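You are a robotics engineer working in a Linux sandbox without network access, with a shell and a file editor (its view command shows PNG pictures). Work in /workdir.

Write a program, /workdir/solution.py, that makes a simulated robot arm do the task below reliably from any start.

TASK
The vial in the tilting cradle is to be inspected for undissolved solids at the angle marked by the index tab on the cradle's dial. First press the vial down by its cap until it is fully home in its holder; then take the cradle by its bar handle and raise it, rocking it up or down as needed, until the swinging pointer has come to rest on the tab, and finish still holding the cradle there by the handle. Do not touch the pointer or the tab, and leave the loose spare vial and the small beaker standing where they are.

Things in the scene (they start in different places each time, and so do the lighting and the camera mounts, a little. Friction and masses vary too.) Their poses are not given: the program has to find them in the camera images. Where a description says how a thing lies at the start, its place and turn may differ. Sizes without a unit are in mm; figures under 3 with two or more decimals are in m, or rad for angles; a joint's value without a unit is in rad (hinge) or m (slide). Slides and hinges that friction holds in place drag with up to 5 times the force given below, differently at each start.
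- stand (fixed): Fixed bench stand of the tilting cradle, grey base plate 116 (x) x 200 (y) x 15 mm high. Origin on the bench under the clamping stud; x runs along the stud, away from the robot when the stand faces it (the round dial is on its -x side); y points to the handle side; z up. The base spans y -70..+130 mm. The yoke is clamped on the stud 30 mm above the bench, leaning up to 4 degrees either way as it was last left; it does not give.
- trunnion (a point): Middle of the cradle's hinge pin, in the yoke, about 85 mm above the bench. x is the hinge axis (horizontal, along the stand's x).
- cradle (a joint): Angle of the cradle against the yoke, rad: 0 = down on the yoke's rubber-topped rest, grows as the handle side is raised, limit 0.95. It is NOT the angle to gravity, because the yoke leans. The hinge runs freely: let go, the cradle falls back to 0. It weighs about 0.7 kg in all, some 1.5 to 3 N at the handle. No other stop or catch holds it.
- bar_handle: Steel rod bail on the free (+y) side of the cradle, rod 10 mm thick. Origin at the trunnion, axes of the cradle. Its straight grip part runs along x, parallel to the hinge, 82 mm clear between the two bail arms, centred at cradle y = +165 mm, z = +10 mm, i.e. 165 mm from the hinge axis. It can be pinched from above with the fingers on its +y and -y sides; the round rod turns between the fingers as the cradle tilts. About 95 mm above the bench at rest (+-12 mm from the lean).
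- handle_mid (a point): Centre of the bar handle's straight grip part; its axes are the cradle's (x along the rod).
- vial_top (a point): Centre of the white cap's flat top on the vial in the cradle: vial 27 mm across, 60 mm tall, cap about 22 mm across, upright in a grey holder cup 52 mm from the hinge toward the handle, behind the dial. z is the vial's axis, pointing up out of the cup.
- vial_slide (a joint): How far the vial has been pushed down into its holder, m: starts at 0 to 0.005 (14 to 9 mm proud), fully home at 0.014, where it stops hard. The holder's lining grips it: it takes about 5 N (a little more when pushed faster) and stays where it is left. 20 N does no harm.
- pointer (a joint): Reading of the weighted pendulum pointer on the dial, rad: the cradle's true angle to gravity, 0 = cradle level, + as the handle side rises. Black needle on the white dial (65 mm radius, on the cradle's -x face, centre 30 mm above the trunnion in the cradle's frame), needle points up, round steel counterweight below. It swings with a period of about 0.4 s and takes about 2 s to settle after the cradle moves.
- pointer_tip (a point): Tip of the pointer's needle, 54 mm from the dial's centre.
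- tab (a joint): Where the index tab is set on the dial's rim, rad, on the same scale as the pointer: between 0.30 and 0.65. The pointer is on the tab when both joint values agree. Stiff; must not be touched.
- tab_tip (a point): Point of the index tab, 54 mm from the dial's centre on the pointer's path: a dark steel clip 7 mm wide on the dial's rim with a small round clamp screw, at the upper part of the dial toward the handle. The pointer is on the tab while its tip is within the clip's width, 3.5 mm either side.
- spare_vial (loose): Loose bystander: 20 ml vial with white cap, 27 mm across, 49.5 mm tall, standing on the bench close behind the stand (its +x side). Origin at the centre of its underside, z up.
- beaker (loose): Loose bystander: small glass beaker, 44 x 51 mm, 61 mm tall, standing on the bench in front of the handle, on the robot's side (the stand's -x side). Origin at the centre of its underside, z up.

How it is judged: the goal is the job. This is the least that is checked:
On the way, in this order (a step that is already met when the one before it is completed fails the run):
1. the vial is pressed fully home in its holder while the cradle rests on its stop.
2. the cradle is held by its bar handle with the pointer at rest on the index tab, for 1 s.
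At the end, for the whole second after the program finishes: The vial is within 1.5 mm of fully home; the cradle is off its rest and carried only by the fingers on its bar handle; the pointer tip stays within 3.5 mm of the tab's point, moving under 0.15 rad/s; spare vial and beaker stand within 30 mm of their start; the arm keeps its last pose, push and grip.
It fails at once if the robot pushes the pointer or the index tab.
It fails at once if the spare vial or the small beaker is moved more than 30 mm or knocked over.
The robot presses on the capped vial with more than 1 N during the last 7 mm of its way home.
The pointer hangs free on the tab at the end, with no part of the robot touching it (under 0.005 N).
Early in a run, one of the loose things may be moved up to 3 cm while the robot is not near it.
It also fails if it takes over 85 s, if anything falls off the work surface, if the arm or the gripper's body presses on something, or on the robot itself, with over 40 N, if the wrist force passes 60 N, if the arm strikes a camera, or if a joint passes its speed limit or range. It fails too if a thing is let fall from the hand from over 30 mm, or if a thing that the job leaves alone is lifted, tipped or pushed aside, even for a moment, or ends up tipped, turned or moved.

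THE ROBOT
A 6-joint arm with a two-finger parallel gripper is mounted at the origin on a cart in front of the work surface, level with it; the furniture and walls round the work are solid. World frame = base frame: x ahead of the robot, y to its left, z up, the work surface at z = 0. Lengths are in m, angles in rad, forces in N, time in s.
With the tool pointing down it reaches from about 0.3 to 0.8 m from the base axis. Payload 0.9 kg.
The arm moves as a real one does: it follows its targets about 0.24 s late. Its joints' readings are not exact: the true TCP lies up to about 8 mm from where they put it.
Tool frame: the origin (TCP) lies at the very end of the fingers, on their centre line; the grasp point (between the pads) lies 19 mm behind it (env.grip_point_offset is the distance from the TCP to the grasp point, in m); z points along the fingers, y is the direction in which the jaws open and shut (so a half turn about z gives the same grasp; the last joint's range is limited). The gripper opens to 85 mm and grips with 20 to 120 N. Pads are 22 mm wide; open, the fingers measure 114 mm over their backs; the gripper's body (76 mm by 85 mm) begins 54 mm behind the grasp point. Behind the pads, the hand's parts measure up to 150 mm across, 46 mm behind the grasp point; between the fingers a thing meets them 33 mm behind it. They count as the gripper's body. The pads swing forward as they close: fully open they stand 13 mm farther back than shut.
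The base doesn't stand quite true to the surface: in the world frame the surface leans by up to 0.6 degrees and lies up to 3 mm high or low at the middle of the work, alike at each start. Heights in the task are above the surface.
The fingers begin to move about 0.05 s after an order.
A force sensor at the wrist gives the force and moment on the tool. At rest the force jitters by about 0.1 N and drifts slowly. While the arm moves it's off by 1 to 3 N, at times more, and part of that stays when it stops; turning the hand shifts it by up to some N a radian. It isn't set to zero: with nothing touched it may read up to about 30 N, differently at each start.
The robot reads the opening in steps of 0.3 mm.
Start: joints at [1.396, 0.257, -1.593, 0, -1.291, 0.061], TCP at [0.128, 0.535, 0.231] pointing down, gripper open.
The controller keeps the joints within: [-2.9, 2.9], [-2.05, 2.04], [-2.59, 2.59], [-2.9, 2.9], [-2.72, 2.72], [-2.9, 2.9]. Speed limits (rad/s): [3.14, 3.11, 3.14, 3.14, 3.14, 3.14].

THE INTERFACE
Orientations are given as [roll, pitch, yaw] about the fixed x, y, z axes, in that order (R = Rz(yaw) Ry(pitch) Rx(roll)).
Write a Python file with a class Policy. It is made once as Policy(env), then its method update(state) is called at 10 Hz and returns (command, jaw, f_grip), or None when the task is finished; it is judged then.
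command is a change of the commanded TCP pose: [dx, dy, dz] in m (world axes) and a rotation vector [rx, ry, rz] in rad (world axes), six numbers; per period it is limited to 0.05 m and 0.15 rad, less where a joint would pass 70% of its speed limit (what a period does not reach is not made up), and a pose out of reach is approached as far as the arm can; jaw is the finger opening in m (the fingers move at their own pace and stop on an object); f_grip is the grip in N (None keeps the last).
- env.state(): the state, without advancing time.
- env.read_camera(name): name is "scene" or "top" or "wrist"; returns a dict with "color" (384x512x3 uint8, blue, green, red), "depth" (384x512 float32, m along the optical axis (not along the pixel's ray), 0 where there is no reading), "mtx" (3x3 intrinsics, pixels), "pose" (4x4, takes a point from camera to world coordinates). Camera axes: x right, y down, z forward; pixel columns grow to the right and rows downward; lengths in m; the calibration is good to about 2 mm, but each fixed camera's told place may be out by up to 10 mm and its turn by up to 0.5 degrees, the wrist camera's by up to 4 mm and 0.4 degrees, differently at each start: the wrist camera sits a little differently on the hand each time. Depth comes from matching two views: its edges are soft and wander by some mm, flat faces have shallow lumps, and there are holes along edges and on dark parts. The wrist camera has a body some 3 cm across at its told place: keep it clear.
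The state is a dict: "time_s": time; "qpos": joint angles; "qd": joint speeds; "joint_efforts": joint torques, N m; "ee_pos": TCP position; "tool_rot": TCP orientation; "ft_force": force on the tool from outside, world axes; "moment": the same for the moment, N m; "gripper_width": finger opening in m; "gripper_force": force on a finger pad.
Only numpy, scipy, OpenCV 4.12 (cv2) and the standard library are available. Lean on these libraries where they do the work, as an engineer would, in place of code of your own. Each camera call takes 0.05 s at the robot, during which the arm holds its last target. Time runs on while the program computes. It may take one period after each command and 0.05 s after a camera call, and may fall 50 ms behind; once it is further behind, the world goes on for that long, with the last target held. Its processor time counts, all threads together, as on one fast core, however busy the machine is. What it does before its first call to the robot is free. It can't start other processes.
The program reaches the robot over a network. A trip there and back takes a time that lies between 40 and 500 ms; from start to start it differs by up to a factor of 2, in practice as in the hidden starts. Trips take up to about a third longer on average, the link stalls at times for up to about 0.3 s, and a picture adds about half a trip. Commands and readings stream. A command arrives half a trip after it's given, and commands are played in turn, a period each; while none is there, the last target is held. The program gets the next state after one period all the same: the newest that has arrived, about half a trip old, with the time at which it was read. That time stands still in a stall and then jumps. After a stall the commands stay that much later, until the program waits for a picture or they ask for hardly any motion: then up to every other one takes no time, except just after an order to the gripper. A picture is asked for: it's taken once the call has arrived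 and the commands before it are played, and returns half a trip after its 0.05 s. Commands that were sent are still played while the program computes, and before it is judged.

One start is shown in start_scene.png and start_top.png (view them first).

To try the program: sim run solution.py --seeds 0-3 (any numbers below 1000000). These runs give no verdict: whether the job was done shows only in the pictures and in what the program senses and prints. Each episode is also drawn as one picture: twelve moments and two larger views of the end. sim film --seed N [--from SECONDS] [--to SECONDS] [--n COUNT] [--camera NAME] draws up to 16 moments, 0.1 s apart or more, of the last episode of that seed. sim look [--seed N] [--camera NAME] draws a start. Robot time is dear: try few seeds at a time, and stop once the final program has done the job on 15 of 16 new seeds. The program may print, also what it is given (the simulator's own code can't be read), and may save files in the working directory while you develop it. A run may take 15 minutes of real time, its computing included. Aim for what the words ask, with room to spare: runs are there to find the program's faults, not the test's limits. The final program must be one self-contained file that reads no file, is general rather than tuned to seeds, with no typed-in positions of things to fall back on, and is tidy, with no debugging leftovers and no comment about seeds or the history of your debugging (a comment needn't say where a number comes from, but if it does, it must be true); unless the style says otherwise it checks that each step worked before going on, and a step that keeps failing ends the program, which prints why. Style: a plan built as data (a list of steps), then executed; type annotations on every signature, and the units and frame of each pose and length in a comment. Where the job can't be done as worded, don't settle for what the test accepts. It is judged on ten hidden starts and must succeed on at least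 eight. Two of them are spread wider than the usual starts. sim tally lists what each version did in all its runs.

View /workdir/start_scene.png

View /workdir/start_top.png

```bash
cd /workdir; ls -la; sim --help; sim run --help; sim look --help; sim film --help; nproc; python3 -V
```

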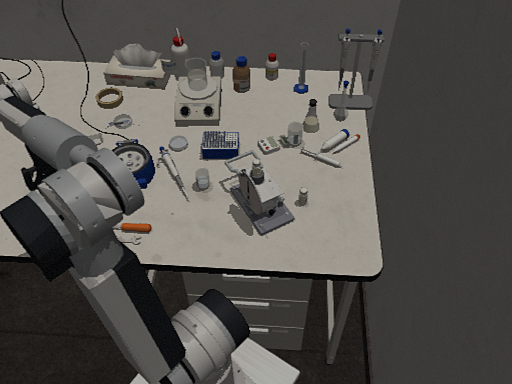

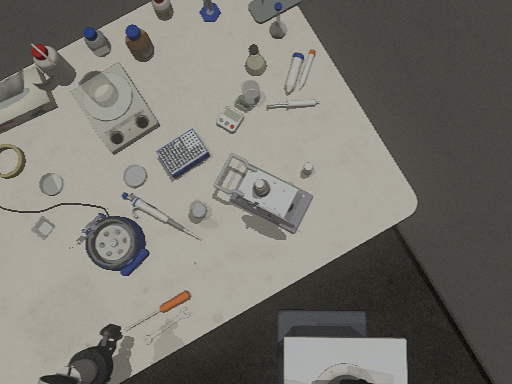

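```text
total 620
drwxr-xr-x  3 agent agent   4096 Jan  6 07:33 .
drwxr-xr-x 23 root  root    4096 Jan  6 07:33 ..
drwxr-xr-x  2 agent agent   4096 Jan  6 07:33 pics
-rw-r--r--  1 agent agent 298214 Jan  1  1970 start_scene.png
-rw-r--r--  1 agent agent 323126 Jan  1  1970 start_top.png
usage: sim [-h] {run,look,film,tally} ...

positional arguments:
  {run,look,film,tally}

options:
  -h, --help            show this help message and exit
usage: sim run [-h] [--seeds SEEDS] [--film] program

positional arguments:
  program

options:
  -h, --help     show this help message and exit
  --seeds SEEDS
  --film
usage: sim look [-h] [--seed SEED] [--camera CAMERA]

options:
  -h, --help       show this help message and exit
  --seed SEED
  --camera CAMERA
usage: sim film [-h] [--seed SEED] [--from START] [--to STOP] [--n N]
                [--camera CAMERA]

options:
  -h, --help       show this help message and exit
  --seed SEED
  --from START
  --to STOP
  --n N
  --camera CAMERA
4
Python 3.13.15
```

```bash
cd /workdir; for s in 1 2 3; do sim look --seed $s; done; sim look --seed 1 --camera wrist; ls pics; python3 -c "
import cv2
a=cv2.imread('start_scene.png')[130:250,180:340];b=cv2.imread('start_top.png')[130:250,180:340]
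import numpy as np
cv2.imwrite('z.png',cv2.resize(np.hstack([a,b]),None,fx=5,fy=5,interpolation=cv2.INTER_CUBIC))"; python3 -c "import matplotlib, scipy; print(scipy.__version__)"
```

View /workdir/z.png

```text
picture: /workdir/pics/look_1.png
picture: /workdir/pics/look_2.png
picture: /workdir/pics/look_3.png
picture: /workdir/pics/look_4.png
look_1.png
look_2.png
look_3.png
look_4.png
Traceback (most recent call last):
  File "<string>", line 1, in <module>
    import matplotlib, scipy; print(scipy.__version__)
    ^^^^^^^^^^^^^^^^^^^^^^^^
ModuleNotFoundError: No module named 'matplotlib'
```

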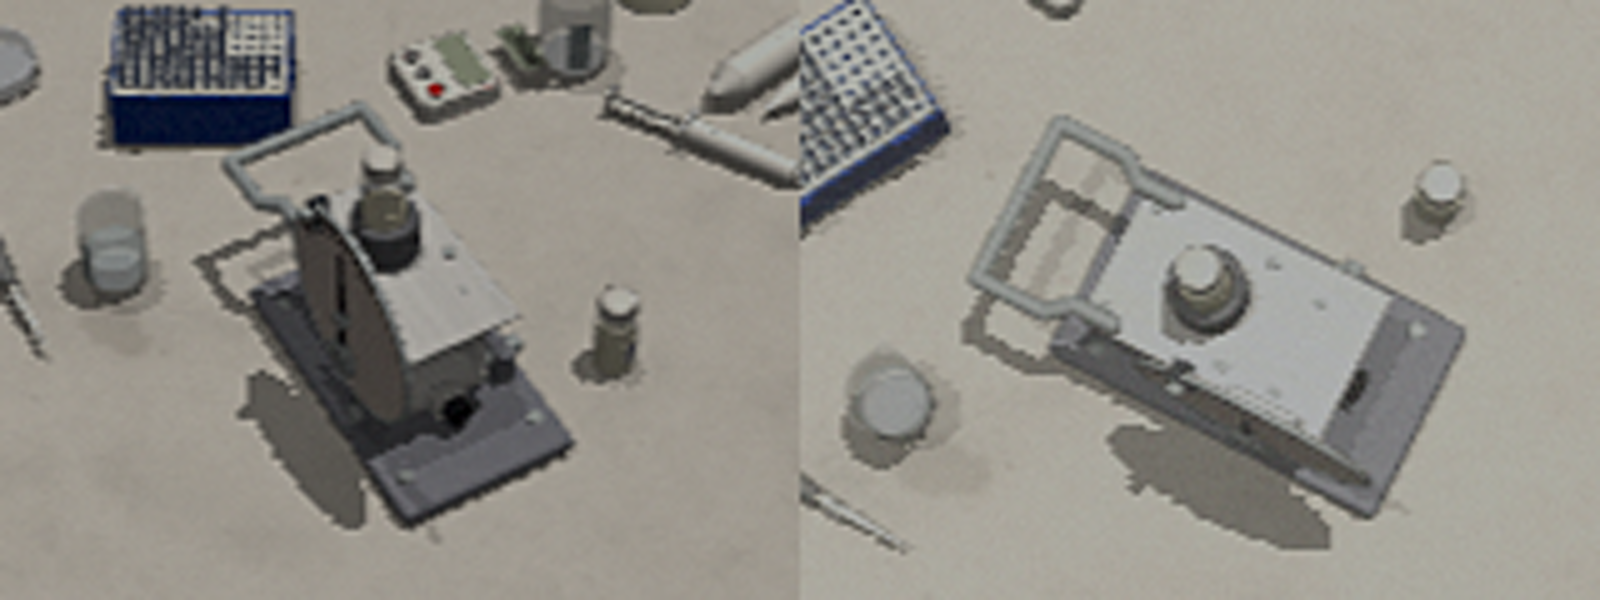

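View /workdir/pics/look_1.png

View /workdir/pics/look_2.png

View /workdir/pics/look_3.png

View /workdir/pics/look_4.png

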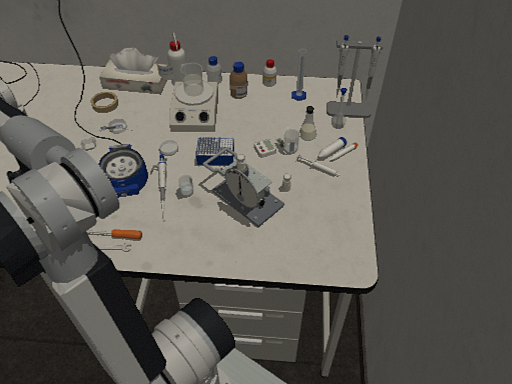

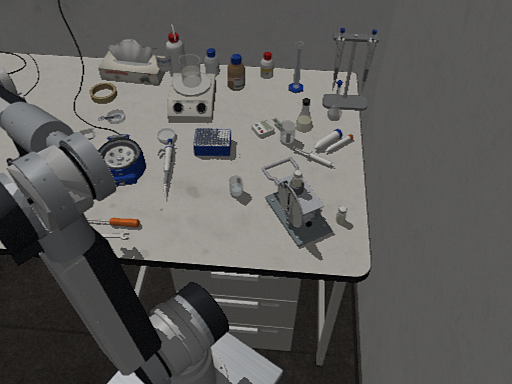

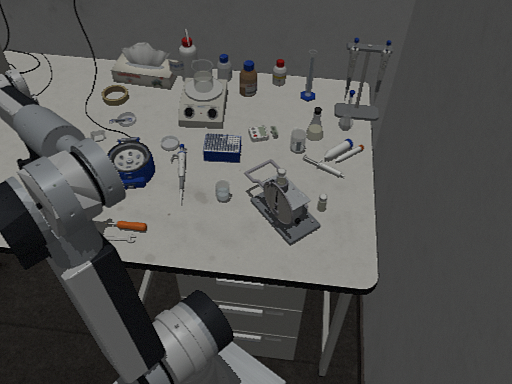

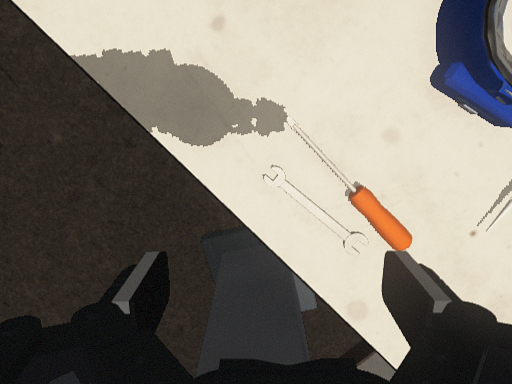

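```bash
cd /workdir; mkdir -p d; cat > dump.py <<'E'
import numpy as np, pickle, time, os
class Policy:
    def __init__(s, env):
        s.env=env
        print([a for a in dir(env) if not a.startswith('_')], env.grip_point_offset)
    def update(s, st):
        d={n:s.env.read_camera(n) for n in ('scene','top','wrist')}
        d['st']=st
        print(st, s.env.state()['time_s'])
        n=len([f for f in os.listdir('/workdir/d') if f.startswith('s_')])
        pickle.dump(d,open(f'/workdir/d/s_{n}_{os.getpid()}.pkl','wb'))
        return None
E
time sim run dump.py --seeds 0-5; ls d
```

```text
seed 0: ran (2.43 s)
  peaks (forces smoothed over 0.04 s; joint_speed as a share of its limit): {'wrist_N': 0.06, 'joint_speed': 0.0}
  printed:
    ['Unreachable', 'grip_point_offset', 'read_camera', 'state'] 0.0187
    {'time_s': 0.0, 'qpos': array([ 1.39559491e+00,  2.57653674e-01, -1.59394211e+00,  7.23322607e-05,
           -1.29110096e+00,  6.05847756e-02]), 'qd': array([ 0.00048796, -0.00013882, -0.00067754, -0.0005718 , -0.00142518,
           -0.0006926 ]), 'joint_efforts': array([-2.50167501e-03, -2.62745229e+01,  1.67651339e+01, -6.15192457e-01,
            2.54484830e-03,  1.19074478e-02]), 'ee_pos': array([0.12841184, 0.53450364, 0.23074951]), 'tool_rot': array([-3.14159013e+00,  1.10627016e-03,  1.33499013e+00]), 'ft_force': array([  5.0888443 ,   9.7843685 , -16.38904697]), 'moment': array([ 0.25056863, -0.30942534, -0.10538522]), 'gripper_force': 0.0, 'gripper_width': 0.08528} 1.0083
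seed 1: ran (2.39 s)
  peaks (forces smoothed over 0.04 s; joint_speed as a share of its limit): {'wrist_N': 0.06, 'joint_speed': 0.0}
  printed:
    ['Unreachable', 'grip_point_offset', 'read_camera', 'state'] 0.0187
    {'time_s': 0.0, 'qpos': array([ 1.39560199e+00,  2.57660163e-01, -1.59395198e+00,  6.52845667e-05,
           -1.29109896e+00,  6.06035034e-02]), 'qd': array([-0.00026984,  0.00039538, -0.00051591, -0.00016133,  0.00068354,
            0.00026357]), 'joint_efforts': array([ 3.95307983e-03, -2.63135548e+01,  1.67798659e+01, -6.10772053e-01,
            3.54368424e-02,  2.77198318e-02]), 'ee_pos': array([0.12840944, 0.53450039, 0.23074188]), 'tool_rot': array([3.14158753e+00, 1.12019638e-03, 1.33498043e+00]), 'ft_force': array([ 1.45805177, -9.3251503 , -4.22606796]), 'moment': array([-0.09258009,  0.03840586, -0.09475097]), 'gripper_force': 0.0, 'gripper_width': 0.08528} 1.0
seed 2: ran (2.71 s)
  peaks (forces smoothed over 0.04 s; joint_speed as a share of its limit): {'wrist_N': 0.06, 'joint_speed': 0.0}
  printed:
    ['Unreachable', 'grip_point_offset', 'read_camera', 'state'] 0.0187
    {'time_s': 0.0, 'qpos': array([ 1.39561152e+00,  2.57660405e-01, -1.59394743e+00,  7.16720006e-05,
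           -1.29110666e+00,  6.06091837e-02]), 'qd': array([-0.00040649, -0.00028881,  0.00111672,  0.00027966,  0.00015255,
           -0.00149837]), 'joint_efforts': array([-2.39474525e-03, -2.63397925e+01,  1.67639707e+01, -6.15785841e-01,
            5.24572227e-03, -2.14398644e-02]), 'ee_pos': array([0.1284024 , 0.53450147, 0.23074349]), 'tool_rot': array([-3.14159187e+00,  1.12395378e-03,  1.33498252e+00]), 'ft_force': array([ -0.38044746,  -3.55557871, -14.06395221]), 'moment': array([ 0.10181845,  0.20145102, -0.05155494]), 'gripper_force': 0.0, 'gripper_width': 0.08528} 1.275
seed 3: ran (2.66 s)
  peaks (forces smoothed over 0.04 s; joint_speed as a share of its limit): {'wrist_N': 0.06, 'joint_speed': 0.0}
  printed:
    ['Unreachable', 'grip_point_offset', 'read_camera', 'state'] 0.0187
    {'time_s': 0.0, 'qpos': array([ 1.39560466e+00,  2.57659131e-01, -1.59395450e+00,  7.08673710e-05,
           -1.29108943e+00,  6.05997727e-02]), 'qd': array([-0.00058696,  0.00074973,  0.00053979,  0.0004978 , -0.00072793,
           -0.00124103]), 'joint_efforts': array([-2.73074723e-02, -2.63838743e+01,  1.67572649e+01, -5.82391886e-01,
            1.92917395e-02, -4.26731315e-03]), 'ee_pos': array([0.1284067 , 0.5345028 , 0.23074107]), 'tool_rot': array([-3.14159194e+00,  1.11249314e-03,  1.33498528e+00]), 'ft_force': array([ 4.61749379, -0.01111262,  0.44577463]), 'moment': array([-0.00827796, -0.05850368, -0.02602977]), 'gripper_force': 0.0, 'gripper_width': 0.08528} 1.2417
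seed 4: ran (2.45 s)
  peaks (forces smoothed over 0.04 s; joint_speed as a share of its limit): {'wrist_N': 0.06, 'joint_speed': 0.0}
  printed:
    ['Unreachable', 'grip_point_offset', 'read_camera', 'state'] 0.0187
    {'time_s': 0.0, 'qpos': array([ 1.39560366e+00,  2.57660461e-01, -1.59394943e+00,  7.65446411e-05,
           -1.29109748e+00,  6.05992901e-02]), 'qd': array([-0.00017979,  0.00046169,  0.00010817, -0.00060487, -0.00101723,
           -0.00043193]), 'joint_efforts': array([-7.58573884e-03, -2.63628873e+01,  1.67571316e+01, -6.03981975e-01,
           -2.13739319e-02, -1.62871177e-02]), 'ee_pos': array([0.12840551, 0.53450257, 0.23074235]), 'tool_rot': array([-3.14158675e+00,  1.11712541e-03,  1.33498320e+00]), 'ft_force': array([-11.50035528,  -0.96864712,  -3.47478729]), 'moment': array([ 0.00889967,  0.36228869, -0.10692275]), 'gripper_force': 0.0, 'gripper_width': 0.08528} 1.0333
seed 5: ran (2.83 s)
  peaks (forces smoothed over 0.04 s; joint_speed as a share of its limit): {'wrist_N': 0.06, 'joint_speed': 0.0}
  printed:
    ['Unreachable', 'grip_point_offset', 'read_camera', 'state'] 0.0187
    {'time_s': 0.0, 'qpos': array([ 1.39560519e+00,  2.57652953e-01, -1.59395127e+00,  6.00699939e-05,
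           -1.29109613e+00,  6.05903935e-02]), 'qd': array([ 0.00023775,  0.00135872, -0.00011439, -0.0010938 , -0.00017371,
           -0.00070983]), 'joint_efforts': array([-4.64150266e-03, -2.64174412e+01,  1.67273180e+01, -5.90262804e-01,
           -2.93628375e-02,  1.38589222e-02]), 'ee_pos': array([0.12840951, 0.53450204, 0.23074638]), 'tool_rot': array([3.14158319e+00, 1.10916785e-03, 1.33499818e+00]), 'ft_force': array([  2.24048431, -11.50891986,  -2.24980333]), 'moment': array([-0.69544117, -0.22894985,  0.46337924]), 'gripper_force': 0.0, 'gripper_width': 0.08528} 1.375
6 run
s_0_945.pkl
s_1_940.pkl
s_2_943.pkl
s_3_939.pkl
s_4_973.pkl
s_5_976.pkl

real	0m12.813s
user	0m0.048s
sys	0m0.000s
```

```bash
cd /workdir; cat > u.py <<'E'
import numpy as np, cv2, pickle, glob
from scipy.spatial.transform import Rotation as Ro
np.set_printoptions(precision=4,suppress=True,linewidth=150)
def cloud(c):
    K=c['mtx'];d=c['depth'];v,u=np.indices(d.shape)
    p=np.stack([(u-K[0,2])/K[0,0]*d,(v-K[1,2])/K[1,1]*d,d],-1)
    return p@c['pose'][:3,:3].T+c['pose'][:3,3]
def cm(z,a,b,ok=None):
    im=cv2.applyColorMap((np.clip((z-a)/(b-a),0,1)*255).astype('u1'),cv2.COLORMAP_TURBO)
    if ok is not None: im[~ok]=0
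    return im
E
python3 -c "
from u import *
ims=[]
for f in sorted(glob.glob('d/s_*')):
    d=pickle.load(open(f,'rb'))
    st=d['st'];T=np.eye(4);T[:3,:3]=Ro.from_euler('xyz',st['tool_rot']).as_matrix();T[:3,3]=st['ee_pos']
    if len(ims)<2:
      for n in ('scene','top','wrist'): print(n,d[n]['mtx'],d[n]['pose'],sep='\n')
      print(np.linalg.inv(T)@d['wrist']['pose'])
    c=d['top'];P=cloud(c)
    ims.append(np.hstack([c['color'],cm(P[...,2],0,.2,c['depth']>0),cm(cloud(d['scene'])[...,2],0,.2,d['scene']['depth']>0)]))
cv2.imwrite('z.png',np.vstack(ims[:3]));cv2.imwrite('z2.png',np.vstack(ims[3:]))
"
```

View /workdir/z.png

```text
scene
[[490.8422   0.     254.9018]
 [  0.     490.8422 183.3779]
 [  0.       0.       1.    ]]
[[ 0.6055 -0.5906  0.5335 -0.2317]
 [-0.7957 -0.4625  0.3911 -0.3355]
 [ 0.0157 -0.6613 -0.75    1.162 ]
 [ 0.      0.      0.      1.    ]]
top
[[525.9005   0.     264.8308]
 [  0.     525.9005 185.5032]
 [  0.       0.       1.    ]]
[[-0.0123 -0.9911  0.1323  0.3237]
 [-0.9999  0.0131  0.0052  0.1817]
 [-0.0069 -0.1322 -0.9912  1.4459]
 [ 0.      0.      0.      1.    ]]
wrist
[[358.3615   0.     260.335 ]
 [  0.     358.3615 189.8349]
 [  0.       0.       1.    ]]
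[[ 0.9725 -0.2242 -0.0629  0.1372]
 [-0.2329 -0.936  -0.2638  0.6035]
 [ 0.0002  0.2712 -0.9625  0.3737]
 [ 0.      0.      0.      1.    ]]
[[ 0.0008 -0.9628 -0.2702  0.0689]
 [ 1.      0.0007  0.0004 -0.0076]
 [-0.0002 -0.2702  0.9628 -0.143 ]
 [ 0.      0.      0.      1.    ]]
scene
[[490.8422   0.     254.9018]
 [  0.     490.8422 183.3779]
 [  0.       0.       1.    ]]
[[ 0.5725 -0.6152  0.542  -0.2187]
 [-0.8199 -0.4222  0.3868 -0.3314]
 [-0.0091 -0.6658 -0.7461  1.1516]
 [ 0.      0.      0.      1.    ]]
top
[[525.9005   0.     264.8308]
 [  0.     525.9005 185.5032]
 [  0.       0.       1.    ]]
[[-0.019  -0.992   0.1251  0.3191]
 [-0.9998  0.0193  0.0008  0.1914]
 [-0.0032 -0.1251 -0.9921  1.4185]
 [ 0.      0.      0.      1.    ]]
wrist
[[358.3615   0.     260.335 ]
 [  0.     358.3615 189.8349]
 [  0.       0.       1.    ]]
[[ 0.9725 -0.2242 -0.0629  0.1372]
 [-0.2329 -0.936  -0.2638  0.6035]
 [ 0.0002  0.2712 -0.9625  0.3737]
 [ 0.      0.      0.      1.    ]]
[[ 0.0008 -0.9628 -0.2701  0.0689]
 [ 1.      0.0007  0.0004 -0.0076]
 [-0.0002 -0.2701  0.9628 -0.143 ]
 [ 0.      0.      0.      1.    ]]
```

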